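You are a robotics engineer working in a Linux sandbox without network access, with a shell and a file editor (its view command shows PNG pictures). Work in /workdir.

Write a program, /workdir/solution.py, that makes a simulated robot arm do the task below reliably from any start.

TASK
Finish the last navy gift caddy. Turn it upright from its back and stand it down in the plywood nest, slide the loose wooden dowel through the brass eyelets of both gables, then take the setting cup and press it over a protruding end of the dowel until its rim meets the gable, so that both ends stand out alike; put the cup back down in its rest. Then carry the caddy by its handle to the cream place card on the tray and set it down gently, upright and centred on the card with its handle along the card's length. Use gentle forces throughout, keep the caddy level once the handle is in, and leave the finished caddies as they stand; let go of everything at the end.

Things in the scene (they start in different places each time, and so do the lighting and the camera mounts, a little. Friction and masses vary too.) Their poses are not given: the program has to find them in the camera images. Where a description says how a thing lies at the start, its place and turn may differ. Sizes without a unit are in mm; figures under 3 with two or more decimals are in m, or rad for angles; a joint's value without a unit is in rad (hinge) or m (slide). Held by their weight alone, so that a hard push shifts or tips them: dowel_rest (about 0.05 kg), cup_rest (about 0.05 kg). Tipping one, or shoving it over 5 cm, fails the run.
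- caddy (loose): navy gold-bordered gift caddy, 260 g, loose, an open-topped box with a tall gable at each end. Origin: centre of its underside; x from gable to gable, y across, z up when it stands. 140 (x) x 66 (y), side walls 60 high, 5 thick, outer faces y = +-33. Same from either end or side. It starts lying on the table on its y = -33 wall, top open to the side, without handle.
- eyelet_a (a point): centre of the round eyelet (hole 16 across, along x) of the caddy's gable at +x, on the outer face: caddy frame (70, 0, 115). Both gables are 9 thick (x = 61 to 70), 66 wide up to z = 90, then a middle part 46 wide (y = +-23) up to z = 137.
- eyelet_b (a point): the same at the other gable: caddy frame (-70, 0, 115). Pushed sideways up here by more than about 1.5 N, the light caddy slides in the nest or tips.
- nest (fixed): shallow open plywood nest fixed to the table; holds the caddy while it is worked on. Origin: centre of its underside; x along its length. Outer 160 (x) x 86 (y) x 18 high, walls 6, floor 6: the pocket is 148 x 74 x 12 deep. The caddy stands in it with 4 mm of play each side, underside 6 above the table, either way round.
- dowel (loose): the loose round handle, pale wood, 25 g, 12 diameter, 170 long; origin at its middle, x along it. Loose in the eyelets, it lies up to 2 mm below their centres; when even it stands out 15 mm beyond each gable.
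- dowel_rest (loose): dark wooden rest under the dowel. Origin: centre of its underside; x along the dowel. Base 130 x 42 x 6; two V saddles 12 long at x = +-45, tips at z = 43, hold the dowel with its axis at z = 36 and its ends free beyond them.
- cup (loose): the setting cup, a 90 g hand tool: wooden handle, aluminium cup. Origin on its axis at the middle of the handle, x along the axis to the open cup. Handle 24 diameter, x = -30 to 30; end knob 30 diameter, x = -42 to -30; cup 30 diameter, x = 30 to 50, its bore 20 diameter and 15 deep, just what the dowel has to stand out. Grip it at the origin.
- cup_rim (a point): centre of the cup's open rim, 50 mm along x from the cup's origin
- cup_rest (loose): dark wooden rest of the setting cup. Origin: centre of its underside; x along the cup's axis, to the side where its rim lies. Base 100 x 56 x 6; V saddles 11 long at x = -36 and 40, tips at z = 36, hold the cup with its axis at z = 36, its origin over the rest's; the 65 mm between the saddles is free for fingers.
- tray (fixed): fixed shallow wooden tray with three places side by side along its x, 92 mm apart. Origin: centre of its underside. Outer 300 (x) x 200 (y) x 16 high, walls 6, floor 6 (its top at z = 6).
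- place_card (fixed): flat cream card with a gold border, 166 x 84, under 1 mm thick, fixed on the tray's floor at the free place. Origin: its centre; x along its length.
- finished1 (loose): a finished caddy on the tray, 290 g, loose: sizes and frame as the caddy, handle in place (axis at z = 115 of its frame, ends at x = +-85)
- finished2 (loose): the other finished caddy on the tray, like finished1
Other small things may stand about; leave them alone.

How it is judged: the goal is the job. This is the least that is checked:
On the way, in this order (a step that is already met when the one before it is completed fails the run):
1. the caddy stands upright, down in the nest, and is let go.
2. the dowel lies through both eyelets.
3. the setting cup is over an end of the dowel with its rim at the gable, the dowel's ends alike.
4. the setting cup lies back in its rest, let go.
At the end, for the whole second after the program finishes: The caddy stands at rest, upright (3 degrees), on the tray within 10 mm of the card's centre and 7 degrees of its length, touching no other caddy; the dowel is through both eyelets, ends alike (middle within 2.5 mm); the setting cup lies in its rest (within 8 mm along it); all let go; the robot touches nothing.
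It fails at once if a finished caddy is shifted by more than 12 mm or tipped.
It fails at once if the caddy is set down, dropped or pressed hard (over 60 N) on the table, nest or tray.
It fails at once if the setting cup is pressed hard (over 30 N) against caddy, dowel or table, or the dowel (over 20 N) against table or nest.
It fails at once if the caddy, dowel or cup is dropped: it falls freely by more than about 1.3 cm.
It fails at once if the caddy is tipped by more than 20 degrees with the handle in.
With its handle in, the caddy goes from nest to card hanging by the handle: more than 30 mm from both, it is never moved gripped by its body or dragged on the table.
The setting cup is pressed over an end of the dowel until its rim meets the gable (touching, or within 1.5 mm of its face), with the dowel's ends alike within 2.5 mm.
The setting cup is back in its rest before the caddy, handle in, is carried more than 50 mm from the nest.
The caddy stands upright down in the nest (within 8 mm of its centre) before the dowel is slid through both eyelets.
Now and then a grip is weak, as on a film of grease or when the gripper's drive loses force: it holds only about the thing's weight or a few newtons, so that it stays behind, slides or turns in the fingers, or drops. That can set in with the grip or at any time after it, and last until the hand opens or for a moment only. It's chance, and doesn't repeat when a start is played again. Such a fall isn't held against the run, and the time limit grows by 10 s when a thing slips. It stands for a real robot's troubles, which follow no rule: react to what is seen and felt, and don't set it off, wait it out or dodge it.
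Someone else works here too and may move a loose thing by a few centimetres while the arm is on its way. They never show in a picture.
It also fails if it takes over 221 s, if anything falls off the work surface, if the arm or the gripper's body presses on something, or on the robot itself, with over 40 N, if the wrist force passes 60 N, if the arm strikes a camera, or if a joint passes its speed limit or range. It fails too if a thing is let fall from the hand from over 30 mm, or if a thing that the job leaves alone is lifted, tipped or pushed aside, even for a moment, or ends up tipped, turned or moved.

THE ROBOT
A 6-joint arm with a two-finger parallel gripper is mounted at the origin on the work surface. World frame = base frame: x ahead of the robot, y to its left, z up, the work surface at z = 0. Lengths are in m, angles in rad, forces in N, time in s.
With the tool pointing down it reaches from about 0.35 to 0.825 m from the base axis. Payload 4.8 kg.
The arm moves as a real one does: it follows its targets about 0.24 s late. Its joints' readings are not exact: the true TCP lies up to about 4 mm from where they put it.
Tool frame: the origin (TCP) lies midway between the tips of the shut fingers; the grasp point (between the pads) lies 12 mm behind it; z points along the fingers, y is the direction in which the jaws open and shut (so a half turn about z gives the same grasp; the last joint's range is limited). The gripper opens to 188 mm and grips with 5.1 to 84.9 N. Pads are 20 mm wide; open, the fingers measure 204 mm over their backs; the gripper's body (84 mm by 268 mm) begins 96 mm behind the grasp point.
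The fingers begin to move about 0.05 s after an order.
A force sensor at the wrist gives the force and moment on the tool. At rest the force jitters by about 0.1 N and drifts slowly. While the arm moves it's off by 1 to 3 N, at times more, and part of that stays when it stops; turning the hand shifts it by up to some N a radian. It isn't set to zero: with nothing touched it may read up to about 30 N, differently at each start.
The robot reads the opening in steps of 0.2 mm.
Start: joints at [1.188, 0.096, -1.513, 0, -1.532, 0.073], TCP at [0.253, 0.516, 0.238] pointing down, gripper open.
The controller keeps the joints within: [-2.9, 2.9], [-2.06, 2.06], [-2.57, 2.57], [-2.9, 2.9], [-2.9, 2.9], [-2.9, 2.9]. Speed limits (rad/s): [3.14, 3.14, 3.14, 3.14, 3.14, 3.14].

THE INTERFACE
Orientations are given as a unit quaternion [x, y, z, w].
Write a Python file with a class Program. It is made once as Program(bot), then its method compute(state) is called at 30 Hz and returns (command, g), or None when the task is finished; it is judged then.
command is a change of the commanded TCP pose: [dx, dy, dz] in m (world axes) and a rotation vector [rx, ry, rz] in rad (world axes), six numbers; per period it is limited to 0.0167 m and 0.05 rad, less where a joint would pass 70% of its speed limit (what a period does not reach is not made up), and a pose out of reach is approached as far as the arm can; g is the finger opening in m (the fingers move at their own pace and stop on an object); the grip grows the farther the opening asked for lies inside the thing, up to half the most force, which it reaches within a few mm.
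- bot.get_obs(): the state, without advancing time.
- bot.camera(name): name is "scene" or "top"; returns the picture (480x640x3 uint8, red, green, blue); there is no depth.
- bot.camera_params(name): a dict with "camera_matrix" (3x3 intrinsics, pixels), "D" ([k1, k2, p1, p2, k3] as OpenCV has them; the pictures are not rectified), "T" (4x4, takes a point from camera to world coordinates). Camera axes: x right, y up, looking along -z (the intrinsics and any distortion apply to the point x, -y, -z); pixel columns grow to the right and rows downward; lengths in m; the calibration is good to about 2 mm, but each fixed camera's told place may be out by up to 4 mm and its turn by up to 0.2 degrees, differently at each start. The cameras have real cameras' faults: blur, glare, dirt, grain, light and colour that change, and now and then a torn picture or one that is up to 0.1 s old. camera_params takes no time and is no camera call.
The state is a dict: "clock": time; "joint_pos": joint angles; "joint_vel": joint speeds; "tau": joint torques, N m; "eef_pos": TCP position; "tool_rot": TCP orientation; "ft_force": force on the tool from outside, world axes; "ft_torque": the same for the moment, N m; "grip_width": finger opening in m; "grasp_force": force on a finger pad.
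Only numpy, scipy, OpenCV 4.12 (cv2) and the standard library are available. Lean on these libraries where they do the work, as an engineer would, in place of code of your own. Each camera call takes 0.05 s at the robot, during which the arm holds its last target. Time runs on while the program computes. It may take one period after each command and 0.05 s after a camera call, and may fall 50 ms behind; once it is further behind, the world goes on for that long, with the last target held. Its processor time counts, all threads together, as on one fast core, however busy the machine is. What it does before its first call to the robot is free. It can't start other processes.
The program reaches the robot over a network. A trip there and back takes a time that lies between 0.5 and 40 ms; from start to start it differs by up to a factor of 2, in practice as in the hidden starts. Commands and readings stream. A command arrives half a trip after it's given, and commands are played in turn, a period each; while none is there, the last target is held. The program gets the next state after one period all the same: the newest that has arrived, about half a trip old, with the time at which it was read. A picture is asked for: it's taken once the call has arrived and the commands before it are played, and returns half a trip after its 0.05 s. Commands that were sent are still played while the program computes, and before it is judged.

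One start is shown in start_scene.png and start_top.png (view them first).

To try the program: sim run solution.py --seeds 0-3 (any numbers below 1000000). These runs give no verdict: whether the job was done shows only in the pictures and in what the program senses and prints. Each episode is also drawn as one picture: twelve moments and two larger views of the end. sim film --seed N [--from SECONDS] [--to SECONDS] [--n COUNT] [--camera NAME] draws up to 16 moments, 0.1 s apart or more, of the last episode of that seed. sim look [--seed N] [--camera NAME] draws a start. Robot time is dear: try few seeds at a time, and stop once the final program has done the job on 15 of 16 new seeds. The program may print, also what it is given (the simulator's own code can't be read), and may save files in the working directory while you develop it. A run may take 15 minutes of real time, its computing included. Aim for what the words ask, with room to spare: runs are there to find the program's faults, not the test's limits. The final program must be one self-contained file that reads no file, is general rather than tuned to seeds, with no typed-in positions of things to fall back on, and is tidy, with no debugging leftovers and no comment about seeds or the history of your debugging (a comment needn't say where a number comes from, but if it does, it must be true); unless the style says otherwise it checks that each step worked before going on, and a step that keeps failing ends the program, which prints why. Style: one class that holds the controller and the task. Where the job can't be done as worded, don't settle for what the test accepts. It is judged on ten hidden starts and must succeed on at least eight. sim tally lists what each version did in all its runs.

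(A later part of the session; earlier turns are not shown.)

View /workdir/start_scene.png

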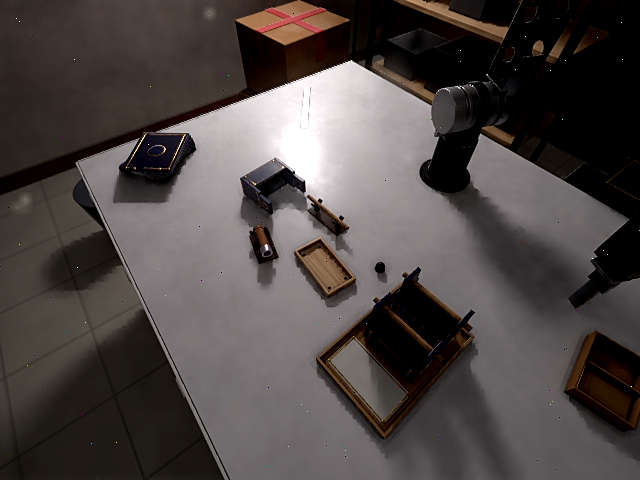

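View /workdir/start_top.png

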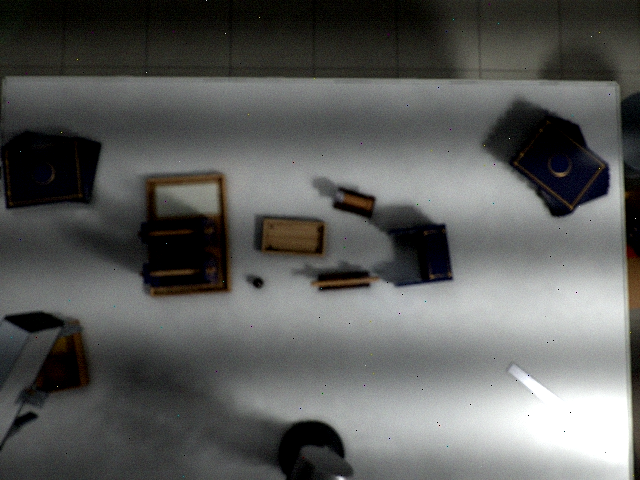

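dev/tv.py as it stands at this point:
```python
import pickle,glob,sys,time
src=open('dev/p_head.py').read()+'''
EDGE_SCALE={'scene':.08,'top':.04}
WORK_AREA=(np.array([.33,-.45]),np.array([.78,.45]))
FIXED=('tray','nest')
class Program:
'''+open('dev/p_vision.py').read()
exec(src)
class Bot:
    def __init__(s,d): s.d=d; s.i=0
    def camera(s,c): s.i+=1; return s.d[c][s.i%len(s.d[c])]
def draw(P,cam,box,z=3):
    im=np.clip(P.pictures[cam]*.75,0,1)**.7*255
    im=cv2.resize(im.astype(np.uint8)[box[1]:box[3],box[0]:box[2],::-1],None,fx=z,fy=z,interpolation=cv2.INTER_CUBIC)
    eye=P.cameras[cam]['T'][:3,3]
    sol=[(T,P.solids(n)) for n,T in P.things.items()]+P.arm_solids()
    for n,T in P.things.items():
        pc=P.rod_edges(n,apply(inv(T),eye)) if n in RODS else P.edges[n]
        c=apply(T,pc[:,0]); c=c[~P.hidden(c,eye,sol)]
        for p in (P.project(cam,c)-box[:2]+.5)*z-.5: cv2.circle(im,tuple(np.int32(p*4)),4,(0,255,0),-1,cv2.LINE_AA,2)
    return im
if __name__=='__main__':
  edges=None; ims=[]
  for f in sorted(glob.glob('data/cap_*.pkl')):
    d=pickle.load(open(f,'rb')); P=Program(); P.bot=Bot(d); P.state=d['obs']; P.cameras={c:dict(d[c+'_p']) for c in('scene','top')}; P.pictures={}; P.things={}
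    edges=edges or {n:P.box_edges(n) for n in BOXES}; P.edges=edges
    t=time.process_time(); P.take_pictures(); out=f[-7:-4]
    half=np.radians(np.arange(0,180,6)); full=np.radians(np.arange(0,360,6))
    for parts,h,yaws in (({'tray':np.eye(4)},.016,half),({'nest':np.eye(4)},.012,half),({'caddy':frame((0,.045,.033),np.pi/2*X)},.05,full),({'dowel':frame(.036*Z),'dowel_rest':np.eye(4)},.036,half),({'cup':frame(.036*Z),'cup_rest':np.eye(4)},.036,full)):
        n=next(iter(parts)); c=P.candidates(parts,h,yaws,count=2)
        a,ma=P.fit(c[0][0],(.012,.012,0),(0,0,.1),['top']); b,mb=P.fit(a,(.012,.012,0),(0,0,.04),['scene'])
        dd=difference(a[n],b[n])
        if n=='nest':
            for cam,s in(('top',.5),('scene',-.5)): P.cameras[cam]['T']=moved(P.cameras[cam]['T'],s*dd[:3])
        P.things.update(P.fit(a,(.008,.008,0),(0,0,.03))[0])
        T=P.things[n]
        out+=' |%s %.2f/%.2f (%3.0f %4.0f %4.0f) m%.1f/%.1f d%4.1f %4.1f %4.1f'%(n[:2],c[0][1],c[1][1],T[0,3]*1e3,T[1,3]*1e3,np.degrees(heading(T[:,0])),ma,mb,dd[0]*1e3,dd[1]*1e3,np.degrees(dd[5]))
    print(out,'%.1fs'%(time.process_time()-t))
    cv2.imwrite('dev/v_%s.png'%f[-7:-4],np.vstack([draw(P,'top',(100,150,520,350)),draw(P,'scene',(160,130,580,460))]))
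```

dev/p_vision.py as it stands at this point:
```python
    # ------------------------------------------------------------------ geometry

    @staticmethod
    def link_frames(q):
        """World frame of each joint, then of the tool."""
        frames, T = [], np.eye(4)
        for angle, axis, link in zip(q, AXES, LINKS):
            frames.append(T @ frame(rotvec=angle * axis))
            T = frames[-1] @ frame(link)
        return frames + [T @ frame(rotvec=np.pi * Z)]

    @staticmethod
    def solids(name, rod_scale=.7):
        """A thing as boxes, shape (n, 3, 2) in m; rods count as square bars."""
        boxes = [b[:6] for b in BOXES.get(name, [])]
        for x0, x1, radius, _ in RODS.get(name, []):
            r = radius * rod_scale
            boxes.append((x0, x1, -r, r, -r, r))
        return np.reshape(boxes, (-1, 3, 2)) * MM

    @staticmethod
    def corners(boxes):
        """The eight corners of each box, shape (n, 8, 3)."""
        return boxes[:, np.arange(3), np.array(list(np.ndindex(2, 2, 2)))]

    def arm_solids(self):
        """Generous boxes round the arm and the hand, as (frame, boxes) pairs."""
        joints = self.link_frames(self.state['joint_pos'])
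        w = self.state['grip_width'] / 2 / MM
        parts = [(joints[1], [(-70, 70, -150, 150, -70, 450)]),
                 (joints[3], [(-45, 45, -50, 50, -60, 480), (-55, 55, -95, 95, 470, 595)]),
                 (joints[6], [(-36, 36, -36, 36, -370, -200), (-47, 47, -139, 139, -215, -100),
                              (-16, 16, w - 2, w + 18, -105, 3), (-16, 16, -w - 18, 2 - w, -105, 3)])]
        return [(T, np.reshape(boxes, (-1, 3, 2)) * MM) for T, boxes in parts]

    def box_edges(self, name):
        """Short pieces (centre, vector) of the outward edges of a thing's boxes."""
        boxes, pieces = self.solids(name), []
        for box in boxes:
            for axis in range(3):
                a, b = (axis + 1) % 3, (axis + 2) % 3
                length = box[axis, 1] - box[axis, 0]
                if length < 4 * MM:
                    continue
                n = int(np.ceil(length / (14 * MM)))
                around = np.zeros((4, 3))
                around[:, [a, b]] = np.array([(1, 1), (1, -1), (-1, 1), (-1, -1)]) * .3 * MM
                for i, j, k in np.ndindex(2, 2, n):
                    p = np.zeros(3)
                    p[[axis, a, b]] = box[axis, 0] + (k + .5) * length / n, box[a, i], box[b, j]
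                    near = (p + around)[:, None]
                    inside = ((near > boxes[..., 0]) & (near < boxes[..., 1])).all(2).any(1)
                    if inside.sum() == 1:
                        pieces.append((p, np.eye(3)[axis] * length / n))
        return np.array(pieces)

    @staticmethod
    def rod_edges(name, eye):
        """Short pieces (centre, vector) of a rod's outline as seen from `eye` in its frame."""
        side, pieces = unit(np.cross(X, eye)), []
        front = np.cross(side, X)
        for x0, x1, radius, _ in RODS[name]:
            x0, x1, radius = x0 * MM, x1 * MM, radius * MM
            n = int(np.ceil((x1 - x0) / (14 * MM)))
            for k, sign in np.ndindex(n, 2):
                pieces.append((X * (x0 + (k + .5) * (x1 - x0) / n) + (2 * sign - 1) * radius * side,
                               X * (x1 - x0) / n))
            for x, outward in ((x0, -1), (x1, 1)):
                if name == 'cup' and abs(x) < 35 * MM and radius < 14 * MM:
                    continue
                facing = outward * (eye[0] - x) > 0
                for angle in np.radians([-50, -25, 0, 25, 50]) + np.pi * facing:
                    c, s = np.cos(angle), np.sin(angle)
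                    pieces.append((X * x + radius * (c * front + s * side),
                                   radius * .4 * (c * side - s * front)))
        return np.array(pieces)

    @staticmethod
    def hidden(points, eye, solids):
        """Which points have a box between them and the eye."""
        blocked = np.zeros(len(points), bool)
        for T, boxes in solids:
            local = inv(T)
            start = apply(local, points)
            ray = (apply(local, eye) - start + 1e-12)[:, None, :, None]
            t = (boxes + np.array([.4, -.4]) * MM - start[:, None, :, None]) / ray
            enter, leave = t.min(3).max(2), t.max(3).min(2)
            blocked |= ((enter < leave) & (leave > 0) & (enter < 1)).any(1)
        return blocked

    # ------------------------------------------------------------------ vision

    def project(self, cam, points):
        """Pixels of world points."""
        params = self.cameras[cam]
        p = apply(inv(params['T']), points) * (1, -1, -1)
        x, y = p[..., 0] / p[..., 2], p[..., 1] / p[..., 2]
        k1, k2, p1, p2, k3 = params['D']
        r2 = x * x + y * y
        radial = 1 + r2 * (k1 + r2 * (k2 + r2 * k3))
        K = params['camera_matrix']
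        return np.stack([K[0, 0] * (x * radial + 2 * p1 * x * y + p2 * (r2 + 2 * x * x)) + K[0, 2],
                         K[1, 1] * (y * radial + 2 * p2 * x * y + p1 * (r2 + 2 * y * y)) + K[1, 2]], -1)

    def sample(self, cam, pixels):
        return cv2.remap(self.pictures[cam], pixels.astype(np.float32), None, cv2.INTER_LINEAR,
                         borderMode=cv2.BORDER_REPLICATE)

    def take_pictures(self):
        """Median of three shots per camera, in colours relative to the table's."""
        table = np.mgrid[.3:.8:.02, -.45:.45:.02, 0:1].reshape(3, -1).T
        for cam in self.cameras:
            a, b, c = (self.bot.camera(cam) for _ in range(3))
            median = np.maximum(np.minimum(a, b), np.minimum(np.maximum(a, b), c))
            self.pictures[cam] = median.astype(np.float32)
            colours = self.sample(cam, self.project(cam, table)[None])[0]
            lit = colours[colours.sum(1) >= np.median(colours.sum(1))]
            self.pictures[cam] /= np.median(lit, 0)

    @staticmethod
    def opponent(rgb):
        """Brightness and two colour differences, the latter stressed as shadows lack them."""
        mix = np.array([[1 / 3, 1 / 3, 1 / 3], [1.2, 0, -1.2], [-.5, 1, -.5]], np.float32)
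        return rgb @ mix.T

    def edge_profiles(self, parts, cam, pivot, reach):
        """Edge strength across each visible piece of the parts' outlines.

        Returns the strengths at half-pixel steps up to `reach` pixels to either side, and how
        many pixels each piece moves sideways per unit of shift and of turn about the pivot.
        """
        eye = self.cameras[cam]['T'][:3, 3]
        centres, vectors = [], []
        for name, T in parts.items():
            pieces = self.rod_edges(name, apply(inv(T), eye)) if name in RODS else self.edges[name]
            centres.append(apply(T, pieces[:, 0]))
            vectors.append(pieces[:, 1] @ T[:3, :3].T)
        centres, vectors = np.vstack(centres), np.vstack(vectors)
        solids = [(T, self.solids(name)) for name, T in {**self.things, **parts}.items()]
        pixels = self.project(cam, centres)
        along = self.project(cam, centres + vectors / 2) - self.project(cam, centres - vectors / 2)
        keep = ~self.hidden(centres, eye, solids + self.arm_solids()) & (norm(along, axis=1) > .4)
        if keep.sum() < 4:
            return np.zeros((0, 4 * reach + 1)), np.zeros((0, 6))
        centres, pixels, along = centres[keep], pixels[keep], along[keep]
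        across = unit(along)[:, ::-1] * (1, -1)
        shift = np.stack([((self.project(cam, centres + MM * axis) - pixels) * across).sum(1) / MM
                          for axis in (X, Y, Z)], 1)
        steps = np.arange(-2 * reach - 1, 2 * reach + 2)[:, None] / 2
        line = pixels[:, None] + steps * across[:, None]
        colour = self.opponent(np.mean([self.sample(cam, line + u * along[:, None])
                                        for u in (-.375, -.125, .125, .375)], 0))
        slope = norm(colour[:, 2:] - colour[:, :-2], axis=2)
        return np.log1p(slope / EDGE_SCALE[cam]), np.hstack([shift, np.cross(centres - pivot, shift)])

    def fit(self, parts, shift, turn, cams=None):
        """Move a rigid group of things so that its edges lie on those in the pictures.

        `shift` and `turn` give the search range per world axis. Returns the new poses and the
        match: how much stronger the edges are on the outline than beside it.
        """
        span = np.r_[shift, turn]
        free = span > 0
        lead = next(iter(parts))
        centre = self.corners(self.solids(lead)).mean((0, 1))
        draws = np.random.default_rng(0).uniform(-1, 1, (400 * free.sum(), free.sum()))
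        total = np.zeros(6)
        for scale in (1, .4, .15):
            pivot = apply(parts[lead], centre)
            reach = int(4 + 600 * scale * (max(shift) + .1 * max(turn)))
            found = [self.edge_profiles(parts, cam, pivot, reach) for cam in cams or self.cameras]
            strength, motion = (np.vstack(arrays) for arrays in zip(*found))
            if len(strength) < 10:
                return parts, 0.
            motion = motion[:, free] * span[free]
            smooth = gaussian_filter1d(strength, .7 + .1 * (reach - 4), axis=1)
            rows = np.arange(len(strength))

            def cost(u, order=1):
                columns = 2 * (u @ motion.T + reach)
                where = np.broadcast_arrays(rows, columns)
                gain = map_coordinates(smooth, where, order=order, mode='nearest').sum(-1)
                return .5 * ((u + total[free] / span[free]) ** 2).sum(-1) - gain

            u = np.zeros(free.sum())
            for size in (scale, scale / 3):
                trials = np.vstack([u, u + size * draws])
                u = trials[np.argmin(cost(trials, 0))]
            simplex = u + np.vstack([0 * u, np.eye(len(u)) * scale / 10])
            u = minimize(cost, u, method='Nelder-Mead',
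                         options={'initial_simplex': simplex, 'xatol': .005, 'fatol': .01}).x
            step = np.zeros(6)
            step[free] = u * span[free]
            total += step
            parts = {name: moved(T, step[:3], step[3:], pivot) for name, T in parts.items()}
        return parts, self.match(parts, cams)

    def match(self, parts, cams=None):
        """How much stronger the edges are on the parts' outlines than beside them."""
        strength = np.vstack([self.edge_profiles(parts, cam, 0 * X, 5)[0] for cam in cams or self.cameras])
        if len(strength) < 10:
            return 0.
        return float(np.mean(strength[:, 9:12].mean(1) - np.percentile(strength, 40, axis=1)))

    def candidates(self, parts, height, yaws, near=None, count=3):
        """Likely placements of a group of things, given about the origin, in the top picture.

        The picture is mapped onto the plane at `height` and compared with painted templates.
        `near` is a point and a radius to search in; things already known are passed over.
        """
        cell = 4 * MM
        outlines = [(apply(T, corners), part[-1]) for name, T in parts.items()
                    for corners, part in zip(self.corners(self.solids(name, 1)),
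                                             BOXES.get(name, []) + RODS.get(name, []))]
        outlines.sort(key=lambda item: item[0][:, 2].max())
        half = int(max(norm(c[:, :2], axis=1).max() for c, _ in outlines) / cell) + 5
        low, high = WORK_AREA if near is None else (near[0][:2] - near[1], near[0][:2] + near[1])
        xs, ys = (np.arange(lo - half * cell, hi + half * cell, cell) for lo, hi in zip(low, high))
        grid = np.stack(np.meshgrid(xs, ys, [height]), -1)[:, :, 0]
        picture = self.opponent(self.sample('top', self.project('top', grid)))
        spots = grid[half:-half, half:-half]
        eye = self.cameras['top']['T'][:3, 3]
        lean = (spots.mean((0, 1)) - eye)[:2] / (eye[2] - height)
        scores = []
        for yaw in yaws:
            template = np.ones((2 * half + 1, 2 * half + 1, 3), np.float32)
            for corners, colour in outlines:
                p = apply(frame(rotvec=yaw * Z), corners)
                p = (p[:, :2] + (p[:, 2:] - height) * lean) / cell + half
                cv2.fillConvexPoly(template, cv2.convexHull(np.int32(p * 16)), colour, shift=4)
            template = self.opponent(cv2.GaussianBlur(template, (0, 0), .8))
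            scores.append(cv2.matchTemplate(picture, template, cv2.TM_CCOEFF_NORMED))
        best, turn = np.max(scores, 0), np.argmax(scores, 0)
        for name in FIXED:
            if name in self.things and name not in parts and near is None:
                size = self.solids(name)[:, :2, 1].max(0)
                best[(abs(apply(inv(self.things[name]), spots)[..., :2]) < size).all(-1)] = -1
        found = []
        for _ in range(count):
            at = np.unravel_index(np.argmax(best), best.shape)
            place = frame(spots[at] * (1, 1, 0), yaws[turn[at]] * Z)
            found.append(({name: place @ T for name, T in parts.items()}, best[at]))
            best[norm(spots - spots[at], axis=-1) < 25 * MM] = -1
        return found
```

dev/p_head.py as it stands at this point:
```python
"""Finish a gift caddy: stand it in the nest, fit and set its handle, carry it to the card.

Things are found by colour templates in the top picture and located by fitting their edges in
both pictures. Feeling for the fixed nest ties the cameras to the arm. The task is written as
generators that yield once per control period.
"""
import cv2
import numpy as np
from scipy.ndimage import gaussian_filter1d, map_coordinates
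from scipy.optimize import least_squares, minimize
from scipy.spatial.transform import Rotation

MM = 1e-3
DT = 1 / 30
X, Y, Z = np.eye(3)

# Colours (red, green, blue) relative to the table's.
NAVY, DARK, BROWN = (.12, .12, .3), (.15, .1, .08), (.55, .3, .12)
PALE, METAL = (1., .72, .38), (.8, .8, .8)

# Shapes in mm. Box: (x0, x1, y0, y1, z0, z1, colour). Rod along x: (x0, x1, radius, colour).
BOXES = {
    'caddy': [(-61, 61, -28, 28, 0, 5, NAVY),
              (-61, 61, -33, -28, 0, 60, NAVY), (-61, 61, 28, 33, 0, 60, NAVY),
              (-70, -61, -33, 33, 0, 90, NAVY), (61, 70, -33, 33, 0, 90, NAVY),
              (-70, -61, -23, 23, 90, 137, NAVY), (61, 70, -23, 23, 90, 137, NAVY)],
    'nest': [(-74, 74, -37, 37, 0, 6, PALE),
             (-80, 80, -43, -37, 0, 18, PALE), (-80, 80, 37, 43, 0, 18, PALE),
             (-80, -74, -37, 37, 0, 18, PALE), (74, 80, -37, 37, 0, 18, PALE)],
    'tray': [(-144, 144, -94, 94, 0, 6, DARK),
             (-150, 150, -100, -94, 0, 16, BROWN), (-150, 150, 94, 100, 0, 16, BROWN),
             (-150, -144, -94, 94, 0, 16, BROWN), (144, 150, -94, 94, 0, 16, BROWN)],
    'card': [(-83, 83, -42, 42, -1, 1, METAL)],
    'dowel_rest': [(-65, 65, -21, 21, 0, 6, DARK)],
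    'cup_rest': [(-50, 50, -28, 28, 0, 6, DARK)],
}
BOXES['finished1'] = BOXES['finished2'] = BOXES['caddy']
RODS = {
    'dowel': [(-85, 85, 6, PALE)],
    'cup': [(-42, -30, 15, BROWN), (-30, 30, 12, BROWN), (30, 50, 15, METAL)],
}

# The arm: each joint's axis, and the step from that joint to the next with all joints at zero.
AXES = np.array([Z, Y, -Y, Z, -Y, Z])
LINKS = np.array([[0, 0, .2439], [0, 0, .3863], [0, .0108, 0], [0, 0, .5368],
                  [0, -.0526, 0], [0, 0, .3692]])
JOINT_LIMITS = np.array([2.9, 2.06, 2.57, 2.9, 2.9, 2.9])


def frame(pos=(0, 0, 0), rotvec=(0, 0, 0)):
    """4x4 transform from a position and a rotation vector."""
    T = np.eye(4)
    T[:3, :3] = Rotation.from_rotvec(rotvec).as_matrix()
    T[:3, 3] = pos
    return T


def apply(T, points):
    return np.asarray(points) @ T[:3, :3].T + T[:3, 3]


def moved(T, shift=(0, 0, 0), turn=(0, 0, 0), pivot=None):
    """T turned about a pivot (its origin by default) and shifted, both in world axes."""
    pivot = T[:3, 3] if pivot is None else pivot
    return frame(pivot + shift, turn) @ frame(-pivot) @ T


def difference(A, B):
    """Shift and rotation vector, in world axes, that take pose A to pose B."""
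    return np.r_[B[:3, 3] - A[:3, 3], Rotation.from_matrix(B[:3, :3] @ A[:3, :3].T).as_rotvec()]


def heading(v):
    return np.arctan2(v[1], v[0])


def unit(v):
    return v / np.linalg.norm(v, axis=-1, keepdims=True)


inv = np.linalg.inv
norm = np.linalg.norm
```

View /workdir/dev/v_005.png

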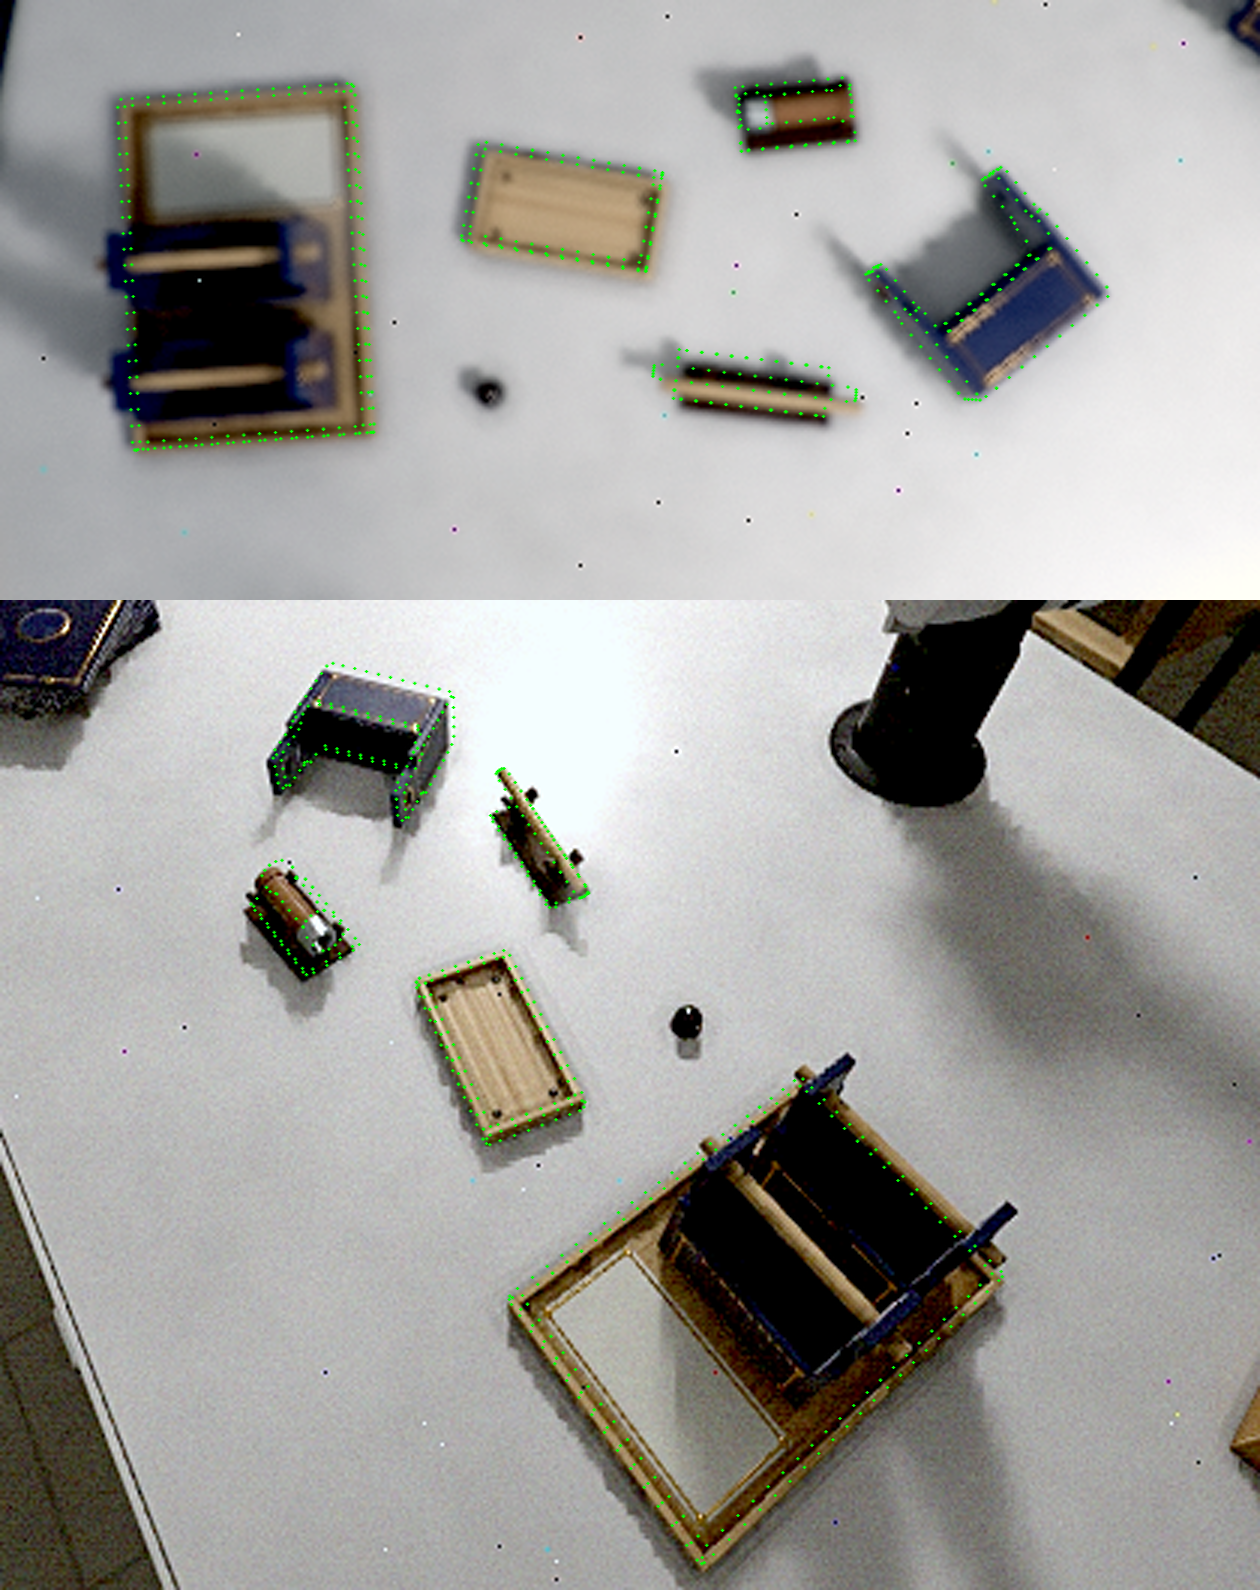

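```bash
cd /workdir; python3 - <<'E'
s=open('dev/p_vision.py').read()
s=s.replace('''        centres, vectors = [], []
''','''        centres, vectors, weights = [], [], []
''').replace('''        centres, vectors = np.vstack(centres), np.vstack(vectors)
''','''            blurred_rim = cam == 'top' and name in FIXED  # its shadow merges with it: go by colour
            weights.append(np.tile((0, 1.5, 1) if blurred_rim else (1, 1, 1), (len(pieces), 1)))
        centres, vectors, weights = np.vstack(centres), np.vstack(vectors), np.vstack(weights)
''').replace("slope = norm(colour[:, 2:] - colour[:, :-2], axis=2)","slope = norm((colour[:, 2:] - colour[:, :-2]) * weights[keep, None], axis=2)")
a=s.index("        cell = 4 * MM"); b=s.index("        low, high = WORK")
s=s[:a]+'''        outlines = [(apply(T, corners), part[-1]) for name, T in parts.items()
                    for corners, part in zip(self.corners(self.solids(name, 1)),
                                             BOXES.get(name, []) + RODS.get(name, []))]
        outlines.sort(key=lambda item: item[0][:, 2].max())
        radius = max(norm(c[:, :2], axis=1).max() for c, _ in outlines)
        cell = max(4 * MM, radius / 26)
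        half = int(radius / cell) + 4
'''+s[b:]
s=s.replace('''            template = self.opponent(cv2.GaussianBlur(template, (0, 0), .8))
            scores.append(cv2.matchTemplate(picture, template, cv2.TM_CCOEFF_NORMED))
''','''            mask = cv2.dilate(np.float32((template < 1).any(2)), np.ones((7, 7)))
            template = self.opponent(cv2.GaussianBlur(template, (0, 0), .8))
            score = cv2.matchTemplate(picture, template, cv2.TM_CCOEFF_NORMED, mask=mask)
            scores.append(np.where(abs(score) <= 1, score, 0))
''')
s=s.replace('''        for name in FIXED:
            if name in self.things and name not in parts and near is None:
''','''        for name in self.things:
            if name not in parts and near is None:
''').replace('''                size = self.solids(name)[:, :2, 1].max(0)
                best[(abs(apply(inv(self.things[name]), spots)[..., :2]) < size).all(-1)] = -1
''','''                best[self.distance(spots, name) < 10 * MM] = -1
''')
s=s.replace('''    def arm_solids(self):''','''    def distance(self, points, name):
        """How far points lie from a thing's footprint on the table."""
        outline = apply(self.things[name], self.corners(self.solids(name, 1))).reshape(-1, 3)
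        centre, size, angle = cv2.minAreaRect(np.float32(outline[:, :2]))
        local = apply(inv(frame((*centre, 0), np.radians(angle) * Z)), points)[..., :2]
        return norm(np.maximum(abs(local) - np.divide(size, 2), 0), axis=-1)

    def arm_solids(self):''')
s+='''    def detect(self, layouts, height, near=None):
        """The best placement in the top picture of one of the layouts, each (parts, turn range)."""
        found = [c for parts, turns in layouts
                 for c in self.candidates(parts, height, np.radians(np.arange(0, turns, 7.5)), near)]
        found.sort(key=lambda c: -c[1])
        fits = [(self.fit(parts, (10 * MM, 10 * MM, 0), (0, 0, .1), ['top']), likeness)
                for parts, likeness in found[:3] if likeness > found[0][1] - .12]
        (parts, match), likeness = max(fits, key=lambda f: f[0][1] + 2 * f[1])
        print('   ',next(iter(parts)),[(round(f[0][1],2),round(float(f[1]),2)) for f in fits],round(float(found[1][1]),2)) if VERB else 0
        return parts

    @staticmethod
    def tray_layout(free):
        """The tray with the card at place `free` (-1, 0 or 1) and finished caddies at the others."""
        places = [frame((92 * MM * k, 0, 6 * MM), np.pi / 2 * Z) for k in (free, *{-1, 0, 1} - {free})]
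        return {'tray': np.eye(4), 'card': places[0], 'finished1': places[1], 'finished2': places[2],
                'handle1': places[1] @ frame(113 * MM * Z), 'handle2': places[2] @ frame(113 * MM * Z)}

'''
open('dev/p_vision.py','w').write(s)
s=open('dev/p_head.py').read()
s=s.replace('''(30, 50, 15, METAL)],
}
''','''(30, 50, 15, METAL)],
}
RODS['handle1'] = RODS['handle2'] = RODS['dowel']
''')
open('dev/p_head.py','w').write(s)
s=open('dev/tv.py').read()
a=s.index("    half=np"); b=s.index("    print(out")
s=s[:a]+'''    ds=[]
    for lay,h in (([(P.tray_layout(0),180),(P.tray_layout(1),360)],.016),([({'nest':np.eye(4)},180)],.012),([({'caddy':frame((0,.045,.033),np.pi/2*X)},360)],.05),([({'cup':frame(.036*Z),'cup_rest':np.eye(4)},360)],.036),([({'dowel':frame(.036*Z),'dowel_rest':np.eye(4)},180)],.036)):
        a=P.detect(lay,h); n=next(iter(a))
        a,ma=P.fit(a,(.004,.004,0),(0,0,.03),['top']); b,mb=P.fit(a,(.016,.016,0),(0,0,.04),['scene'])
        dd=difference(a[n],b[n]); ds.append(dd)
        if n=='tray': P.cameras['scene']['T']=moved(P.cameras['scene']['T'],-dd[:3])
        P.things.update(a)
        T=P.things[n]
        out+=' |%s (%3.0f %4.0f %4.0f) m%.1f/%.1f d%4.1f %4.1f %4.1f'%(n[:2],T[0,3]*1e3,T[1,3]*1e3,np.degrees(heading(T[:,0])),ma,mb,dd[0]*1e3,dd[1]*1e3,np.degrees(dd[5]))
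    D.append(ds)
'''+s[b:]+'''  D=np.array(D)[:,:,[0,1,5]]*[1e3,1e3,57.3]; print(D.mean(0).round(2),D.std(0).round(2))
'''
s=s.replace("edges=None;","edges=None; D=[];").replace("FIXED=(","VERB=len(sys.argv)>1\nFIXED=(")
open('dev/tv.py','w').write(s)
E
OMP_NUM_THREADS=1 python3 dev/tv.py v
```

```text
    tray [(0.4, 0.69), (0.4, 0.63), (0.15, 0.6)] 0.63
    nest [(0.53, 0.62), (0.53, 0.53)] 0.53
    caddy [(0.57, 0.65), (0.23, 0.64), (0.29, 0.64)] 0.64
    cup [(0.76, 0.85)] 0.71
    dowel [(0.65, 0.83)] 0.66
000 |tr (473  355  179) m0.4/0.6 d-10.5 -3.3  0.0 |ne (585  114   94) m0.5/0.7 d 2.2 -1.3  0.6 |ca (480 -380  108) m0.6/0.8 d 1.1 -1.8  0.1 |cu (671  -75   83) m0.8/1.0 d 2.2  1.7  1.0 |do (460  -88   79) m0.7/1.0 d 1.7 -0.7 -0.2 4.7s
    tray [(0.54, 0.63), (0.15, 0.57), (0.15, 0.53)] 0.57
    nest [(0.7, 0.82)] 0.64
    caddy [(0.23, 0.61), (0.21, 0.61), (0.25, 0.6)] 0.61
    cup [(0.68, 0.84), (0.44, 0.72)] 0.72
    dowel [(0.58, 0.84)] 0.68
001 |tr (462  395    1) m0.5/0.8 d-1.0  1.7  0.1 |ne (546   85   82) m0.7/0.6 d 2.1 -0.5  0.6 |ca (499 -324  159) m0.2/0.4 d22.8  0.7 -0.3 |cu (676 -112   95) m0.7/0.8 d 0.6  2.0  1.0 |do (454 -107   90) m0.6/1.0 d 0.1  0.1  0.0 4.7s
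    tray [(0.49, 0.71), (0.42, 0.63), (0.29, 0.63)] 0.63
    nest [(0.69, 0.86)] 0.56
    caddy [(0.59, 0.73)] 0.59
    cup [(0.69, 0.89)] 0.73
    dowel [(0.49, 0.85)] 0.62
002 |tr (514  383    3) m0.5/0.6 d 2.9 -6.2 -0.6 |ne (606  106   88) m0.7/0.7 d-0.1  2.4 -0.2 |ca (509 -378  178) m0.6/0.8 d-0.1  4.2 -0.6 |cu (641 -118   81) m0.7/1.0 d 2.1  5.1  0.0 |do (473 -129   90) m0.5/0.9 d 3.2  3.1  0.1 4.5s
    tray [(0.47, 0.68), (0.39, 0.6), (0.47, 0.59)] 0.6
    nest [(0.68, 0.8)] 0.65
    caddy [(0.25, 0.66), (0.53, 0.6), (0.28, 0.59)] 0.6
    cup [(0.81, 0.81), (0.54, 0.72)] 0.72
    dowel [(0.85, 0.81)] 0.64
003 |tr (495  330 -176) m0.5/0.6 d-4.7  1.4 -0.1 |ne (596   24   81) m0.7/0.7 d-1.1  0.7 -1.0 |ca (495 -362  121) m0.5/0.8 d 2.5  7.8  0.4 |cu (663 -162   86) m0.8/0.9 d-1.2  3.7  0.4 |do (465  -64   88) m0.8/1.0 d 0.3  2.1 -0.2 4.7s
    tray [(0.46, 0.63), (0.09, 0.54), (0.47, 0.53)] 0.54
    nest [(0.71, 0.79)] 0.61
    caddy [(0.5, 0.63), (0.18, 0.58), (0.2, 0.56)] 0.58
    cup [(0.7, 0.85)] 0.7
    dowel [(0.61, 0.81)] 0.65
004 |tr (555  301   -0) m0.5/0.7 d-0.8  1.3  0.2 |ne (543   54   82) m0.7/0.7 d 2.4 -2.0  0.1 |ca (518 -342  114) m0.5/1.0 d 2.6 -3.3  0.8 |cu (666 -136   78) m0.7/1.0 d 3.4  1.9  1.7 |do (436  -66   94) m0.6/1.0 d 2.0 -3.4  0.0 4.7s
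    tray [(0.42, 0.69), (0.43, 0.61), (0.34, 0.59)] 0.61
    nest [(0.65, 0.77)] 0.56
    caddy [(0.51, 0.7), (0.15, 0.61), (0.2, 0.6)] 0.61
    cup [(0.72, 0.83)] 0.69
    dowel [(0.56, 0.8)] 0.61
005 |tr (533  344    3) m0.4/0.6 d-0.1 -0.4  0.2 |ne (576   71   79) m0.6/0.5 d-0.0 -1.5 -0.2 |ca (455 -323  128) m0.5/0.8 d 3.3 -0.9  0.2 |cu (662 -129   96) m0.7/0.8 d 3.0 -1.5  0.1 |do (419  -90   82) m0.6/0.9 d 1.8 -1.6 -0.3 4.9s
    tray [(0.38, 0.67), (0.38, 0.58), (0.32, 0.58)] 0.58
    nest [(0.62, 0.68)] 0.47
    caddy [(0.57, 0.69), (0.3, 0.66), (0.36, 0.62)] 0.66
    cup [(0.61, 0.79), (0.57, 0.7)] 0.7
    dowel [(0.5, 0.82)] 0.7
006 |tr (455  332 -180) m0.4/0.7 d 3.4  2.0  0.0 |ne (638   12   86) m0.6/0.6 d 3.6 -1.9  0.4 |ca (447 -359  143) m0.6/0.9 d 1.9 -0.0  1.0 |cu (651 -196  104) m0.6/0.9 d 2.2 -1.0 -1.8 |do (432  -94  101) m0.5/0.9 d 2.2 -2.1  0.0 4.9s
    tray [(0.46, 0.69), (0.36, 0.6), (0.46, 0.59)] 0.6
    nest [(0.78, 0.8)] 0.61
    caddy [(0.53, 0.65), (0.24, 0.65), (0.26, 0.61)] 0.65
    cup [(0.78, 0.83)] 0.71
    dowel [(0.77, 0.83)] 0.65
007 |tr (546  296    0) m0.5/0.7 d-0.9  1.3 -0.2 |ne (550   27   98) m0.8/0.7 d 1.0 -1.8 -0.9 |ca (502 -329  133) m0.5/0.8 d 0.5  2.7 -0.0 |cu (667 -156   93) m0.8/1.0 d-1.3  1.2  0.9 |do (446  -30   90) m0.8/1.1 d-0.0  1.3 -0.0 4.9s
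    tray [(0.41, 0.66), (0.4, 0.58), (0.32, 0.55)] 0.58
    nest [(0.59, 0.72), (0.48, 0.64)] 0.64
    caddy [(0.27, 0.63), (0.44, 0.57), (0.4, 0.56)] 0.57
    cup [(0.76, 0.83), (0.48, 0.73)] 0.73
    dowel [(0.77, 0.75)] 0.62
008 |tr (487  400  177) m0.4/0.7 d 2.1  0.1  0.1 |ne (540   78   87) m0.6/0.7 d-1.0  0.1 -0.3 |ca (504 -298  158) m0.4/1.0 d 0.1  2.5  0.4 |cu (671 -166   93) m0.8/1.0 d 0.0 -0.0  0.0 |do (426  -73   86) m0.8/0.9 d 1.8  2.5  0.1 4.7s
    tray [(0.42, 0.69), (0.33, 0.61), (0.23, 0.6)] 0.61
    nest [(0.61, 0.79)] 0.56
    caddy [(0.44, 0.71), (0.22, 0.64), (0.21, 0.62)] 0.64
    cup [(0.65, 0.88)] 0.73
    dowel [(0.51, 0.84)] 0.66
009 |tr (485  318    4) m0.4/0.6 d-8.6  0.0  0.2 |ne (623   82   99) m0.6/0.6 d-0.2  1.5  0.0 |ca (525 -383  157) m0.4/1.0 d 2.3  1.7 -0.1 |cu (661 -119   83) m0.7/0.9 d 1.8  3.6  0.1 |do (472 -110   82) m0.5/1.0 d 2.7  7.3  0.1 4.8s
    tray [(0.5, 0.66), (0.39, 0.57), (0.5, 0.56)] 0.57
    nest [(0.68, 0.78)] 0.61
    caddy [(0.26, 0.65), (0.28, 0.63), (0.56, 0.63)] 0.63
    cup [(0.83, 0.83)] 0.71
    dowel [(0.8, 0.86)] 0.72
010 |tr (506  403  178) m0.5/0.7 d-0.4  2.7 -0.2 |ne (564   82   97) m0.7/0.7 d 2.8 -1.1  0.1 |ca (511 -412  122) m0.6/0.9 d 4.0  1.6 -0.4 |cu (693 -190   77) m0.8/1.1 d 2.3  1.8  1.3 |do (476   -1   96) m0.8/1.0 d 1.6 -0.2  0.0 4.9s
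    tray [(0.39, 0.7), (0.33, 0.65), (0.24, 0.61)] 0.65
    nest [(0.71, 0.81)] 0.55
    caddy [(0.42, 0.77)] 0.63
    cup [(0.77, 0.87)] 0.71
    dowel [(0.62, 0.77)] 0.56
011 |tr (503  341    4) m0.4/0.7 d 0.1 -2.1 -0.1 |ne (621   45   81) m0.7/0.6 d-1.3  0.2 -0.0 |ca (443 -333  134) m0.4/0.8 d 2.0  4.4 -0.1 |cu (691 -137   82) m0.8/1.0 d 1.5  3.2  0.6 |do (478    5   93) m0.6/0.6 d 2.1  1.5 -0.5 4.6s
    tray [(0.45, 0.58), (0.13, 0.57), (0.11, 0.54)] 0.57
    nest [(0.6, 0.76)] 0.59
    caddy [(0.37, 0.61), (0.21, 0.61), (0.52, 0.57)] 0.61
    cup [(0.71, 0.85), (0.46, 0.75)] 0.75
    dowel [(0.65, 0.85)] 0.61
012 |tr (472  419    1) m0.4/0.7 d 1.3 -1.3  0.1 |ne (494  118   81) m0.6/0.6 d 2.7 -0.5  0.8 |ca (451 -398  121) m0.5/1.0 d 0.9  0.5  0.9 |cu (669 -181  101) m0.7/0.7 d 1.4  2.0 -0.5 |do (469  -78   83) m0.6/1.0 d 1.4 -1.4  0.0 4.7s
    tray [(0.48, 0.72), (0.39, 0.63)] 0.63
    nest [(0.63, 0.84)] 0.65
    caddy [(0.47, 0.67), (0.2, 0.66), (0.31, 0.58)] 0.66
    cup [(0.69, 0.84)] 0.71
    dowel [(0.64, 0.82)] 0.6
013 |tr (503  367 -176) m0.5/0.6 d-4.2 -1.5  0.1 |ne (586   86   78) m0.6/0.6 d-0.8 -1.1  0.5 |ca (508 -337  129) m0.5/0.9 d 1.1  0.6  0.7 |cu (643 -128  100) m0.7/0.8 d-0.3  1.6  0.0 |do (507  -97   95) m0.6/0.9 d-0.2  1.8 -0.0 4.5s
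    tray [(0.5, 0.67), (0.18, 0.57)] 0.57
    nest [(0.57, 0.79)] 0.54
    caddy [(0.55, 0.68), (0.35, 0.66), (0.21, 0.61)] 0.66
    cup [(0.61, 0.79)] 0.67
    dowel [(0.69, 0.76)] 0.57
014 |tr (477  398  176) m0.5/0.6 d 2.3 -0.9  0.3 |ne (574   75   95) m0.6/0.6 d-1.2 -1.4 -0.1 |ca (475 -355  171) m0.6/0.8 d-0.3  4.7  0.2 |cu (677 -206  106) m0.6/0.7 d 0.6  2.0 -1.1 |do (460   -1   94) m0.7/0.7 d 1.0  2.1 -0.3 4.5s
    tray [(0.44, 0.71), (0.36, 0.64), (0.28, 0.61)] 0.64
    nest [(0.65, 0.83)] 0.56
    caddy [(0.54, 0.66), (0.18, 0.62), (0.14, 0.59)] 0.62
    cup [(0.74, 0.87)] 0.73
    dowel [(0.69, 0.74)] 0.54
015 |tr (507  341 -178) m0.4/0.5 d 1.2 -2.3  0.0 |ne (521   42   86) m0.7/0.7 d 0.5 -0.5  0.7 |ca (487 -308  108) m0.5/0.8 d 0.6  2.7 -0.2 |cu (678 -103   90) m0.7/0.8 d-1.8  4.3  1.0 |do (425  -89   91) m0.7/1.0 d-0.2  2.1 -0.4 4.7s
    tray [(0.46, 0.61), (0.11, 0.56), (0.14, 0.53)] 0.56
    nest [(0.52, 0.79)] 0.54
    caddy [(0.45, 0.74)] 0.62
    cup [(0.72, 0.83), (0.46, 0.72)] 0.72
    dowel [(0.42, 0.76)] 0.56
016 |tr (495  374   -1) m0.5/0.6 d 2.4  6.8  0.2 |ne (596  -25   98) m0.5/0.6 d-0.3  0.3 -0.5 |ca (440 -372  136) m0.4/0.7 d 2.6  7.3  0.0 |cu (690 -180   87) m0.7/0.8 d 0.3  1.9 -0.5 |do (417 -110   92) m0.4/0.7 d 2.8  4.1 -0.8 4.8s
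    tray [(0.45, 0.68), (0.35, 0.62), (0.2, 0.61)] 0.62
    nest [(0.68, 0.78)] 0.56
    caddy [(0.22, 0.67), (0.56, 0.66), (0.26, 0.66)] 0.66
    cup [(0.63, 0.82)] 0.69
    dowel [(0.62, 0.84)] 0.69
017 |tr (520  364    3) m0.4/0.7 d 5.8 -5.1 -0.3 |ne (530   20   92) m0.7/0.6 d 4.8 -1.3  0.6 |ca (454 -344  126) m0.6/0.8 d 3.4  2.5 -0.0 |cu (685 -127   74) m0.6/1.0 d 2.5  1.0  1.1 |do (439  -55   95) m0.6/0.9 d 2.1 -3.7 -0.1 4.5s
    tray [(0.47, 0.68), (0.2, 0.6), (0.13, 0.6)] 0.6
    nest [(0.66, 0.8)] 0.57
    caddy [(0.23, 0.63), (0.55, 0.61), (0.19, 0.6)] 0.61
    cup [(0.68, 0.86)] 0.71
    dowel [(0.51, 0.79)] 0.61
018 |tr (481  376  176) m0.5/0.5 d 1.5  1.3  0.1 |ne (620   87   92) m0.7/0.6 d-2.0 -1.6 -0.8 |ca (421 -398  109) m0.6/1.0 d 1.3  2.6 -0.1 |cu (658 -145   93) m0.7/0.7 d-0.7  1.5  0.9 |do (492  -33  106) m0.5/0.7 d 1.7  2.9 -0.0 4.4s
    tray [(0.56, 0.68), (0.44, 0.61), (0.28, 0.6)] 0.61
    nest [(0.75, 0.8)] 0.58
    caddy [(0.29, 0.63), (0.27, 0.62), (0.25, 0.61)] 0.62
    cup [(0.37, 0.6), (0.4, 0.59), (0.35, 0.59)] 0.59
    dowel [(0.54, 0.56), (0.36, 0.51), (0.25, 0.48)] 0.51
019 |tr (525  363    1) m0.6/0.7 d-4.3 -1.3 -0.2 |ne (522   99   90) m0.8/0.6 d 1.6 -2.0  0.9 |ca (665  -94  -85) m0.3/0.2 d-2.2 16.1  1.9 |cu (446  -64   86) m0.4/0.7 d-15.5 -17.5  0.9 |do (436 -124   86) m0.5/1.1 d 1.7 24.3 -0.3 4.7s
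    tray [(0.43, 0.69)] 0.57
    nest [(0.63, 0.71)] 0.58
    caddy [(0.22, 0.65), (0.26, 0.61), (0.23, 0.59)] 0.61
    cup [(0.34, 0.58), (0.16, 0.52), (0.41, 0.5)] 0.52
    dowel [(0.85, 0.58)] 0.45
020 |tr (468  405 -179) m0.4/0.5 d 1.1 -0.7  0.0 |ne (538   16  102) m0.6/0.7 d-0.7 -1.6 -0.7 |ca (651  -78   84) m0.2/0.3 d 9.4 -6.9 -3.4 |cu (441  -52   78) m0.3/0.5 d 0.7  3.3  0.0 |do (438 -102   78) m0.9/1.0 d-0.6  4.2 -0.0 4.6s
    tray [(0.44, 0.69), (0.44, 0.61), (0.36, 0.61)] 0.61
    nest [(0.57, 0.75)] 0.53
    caddy [(0.46, 0.63), (0.33, 0.62), (0.24, 0.6)] 0.62
    cup [(0.68, 0.74), (0.23, 0.71), (0.2, 0.65)] 0.71
    dowel [(0.51, 0.78)] 0.58
021 |tr (518  359   -1) m0.4/0.7 d-4.3  2.3 -0.3 |ne (542   82   97) m0.6/0.6 d 4.3 -0.7  0.1 |ca (524 -386  167) m0.5/0.8 d 0.2  7.1  0.1 |cu (660 -184   87) m0.7/0.9 d 1.7  3.5 -0.2 |do (441  -48   88) m0.5/0.9 d 2.4  1.9  0.6 4.8s
    tray [(0.48, 0.68), (0.41, 0.61), (0.28, 0.6)] 0.61
    nest [(0.7, 0.81)] 0.58
    caddy [(0.32, 0.63), (0.25, 0.62), (0.52, 0.62)] 0.62
    cup [(0.8, 0.83), (0.52, 0.73)] 0.73
    dowel [(0.69, 0.76)] 0.61
022 |tr (537  296   -0) m0.5/0.6 d-6.0 -6.2 -0.4 |ne (592   59   81) m0.7/0.7 d 1.2 -0.4 -0.2 |ca (494 -334  114) m0.5/0.8 d 4.0  2.0 -0.5 |cu (677 -105  104) m0.8/0.8 d 1.7 -0.3 -0.2 |do (443  -80   92) m0.7/0.9 d 1.5  3.2  0.1 4.9s
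    tray [(0.39, 0.68), (0.22, 0.62), (0.22, 0.61)] 0.62
    nest [(0.58, 0.85)] 0.58
    caddy [(0.5, 0.64), (0.23, 0.63), (0.29, 0.63)] 0.63
    cup [(0.63, 0.71), (0.37, 0.66), (0.33, 0.64)] 0.66
    dowel [(0.63, 0.84)] 0.65
023 |tr (505  321   -5) m0.4/0.7 d-5.3  4.5 -0.2 |ne (618  101   82) m0.6/0.7 d 3.7 -2.2  0.6 |ca (457 -325  121) m0.5/0.8 d 3.6  2.1 -0.0 |cu (664 -156   93) m0.6/0.9 d 2.6  2.6  0.2 |do (456  -95   82) m0.6/1.0 d 3.2  3.9  0.8 4.9s
[[-1.13 -0.25 -0.03]
 [ 1.   -0.75  0.06]
 [ 2.82  2.54  0.04]
 [ 0.41  1.14  0.28]
 [ 1.5   2.31 -0.05]] [[3.93 3.03 0.21]
 [1.95 1.13 0.54]
 [4.69 4.28 0.91]
 [3.6  4.18 0.78]
 [1.07 5.24 0.33]]
```

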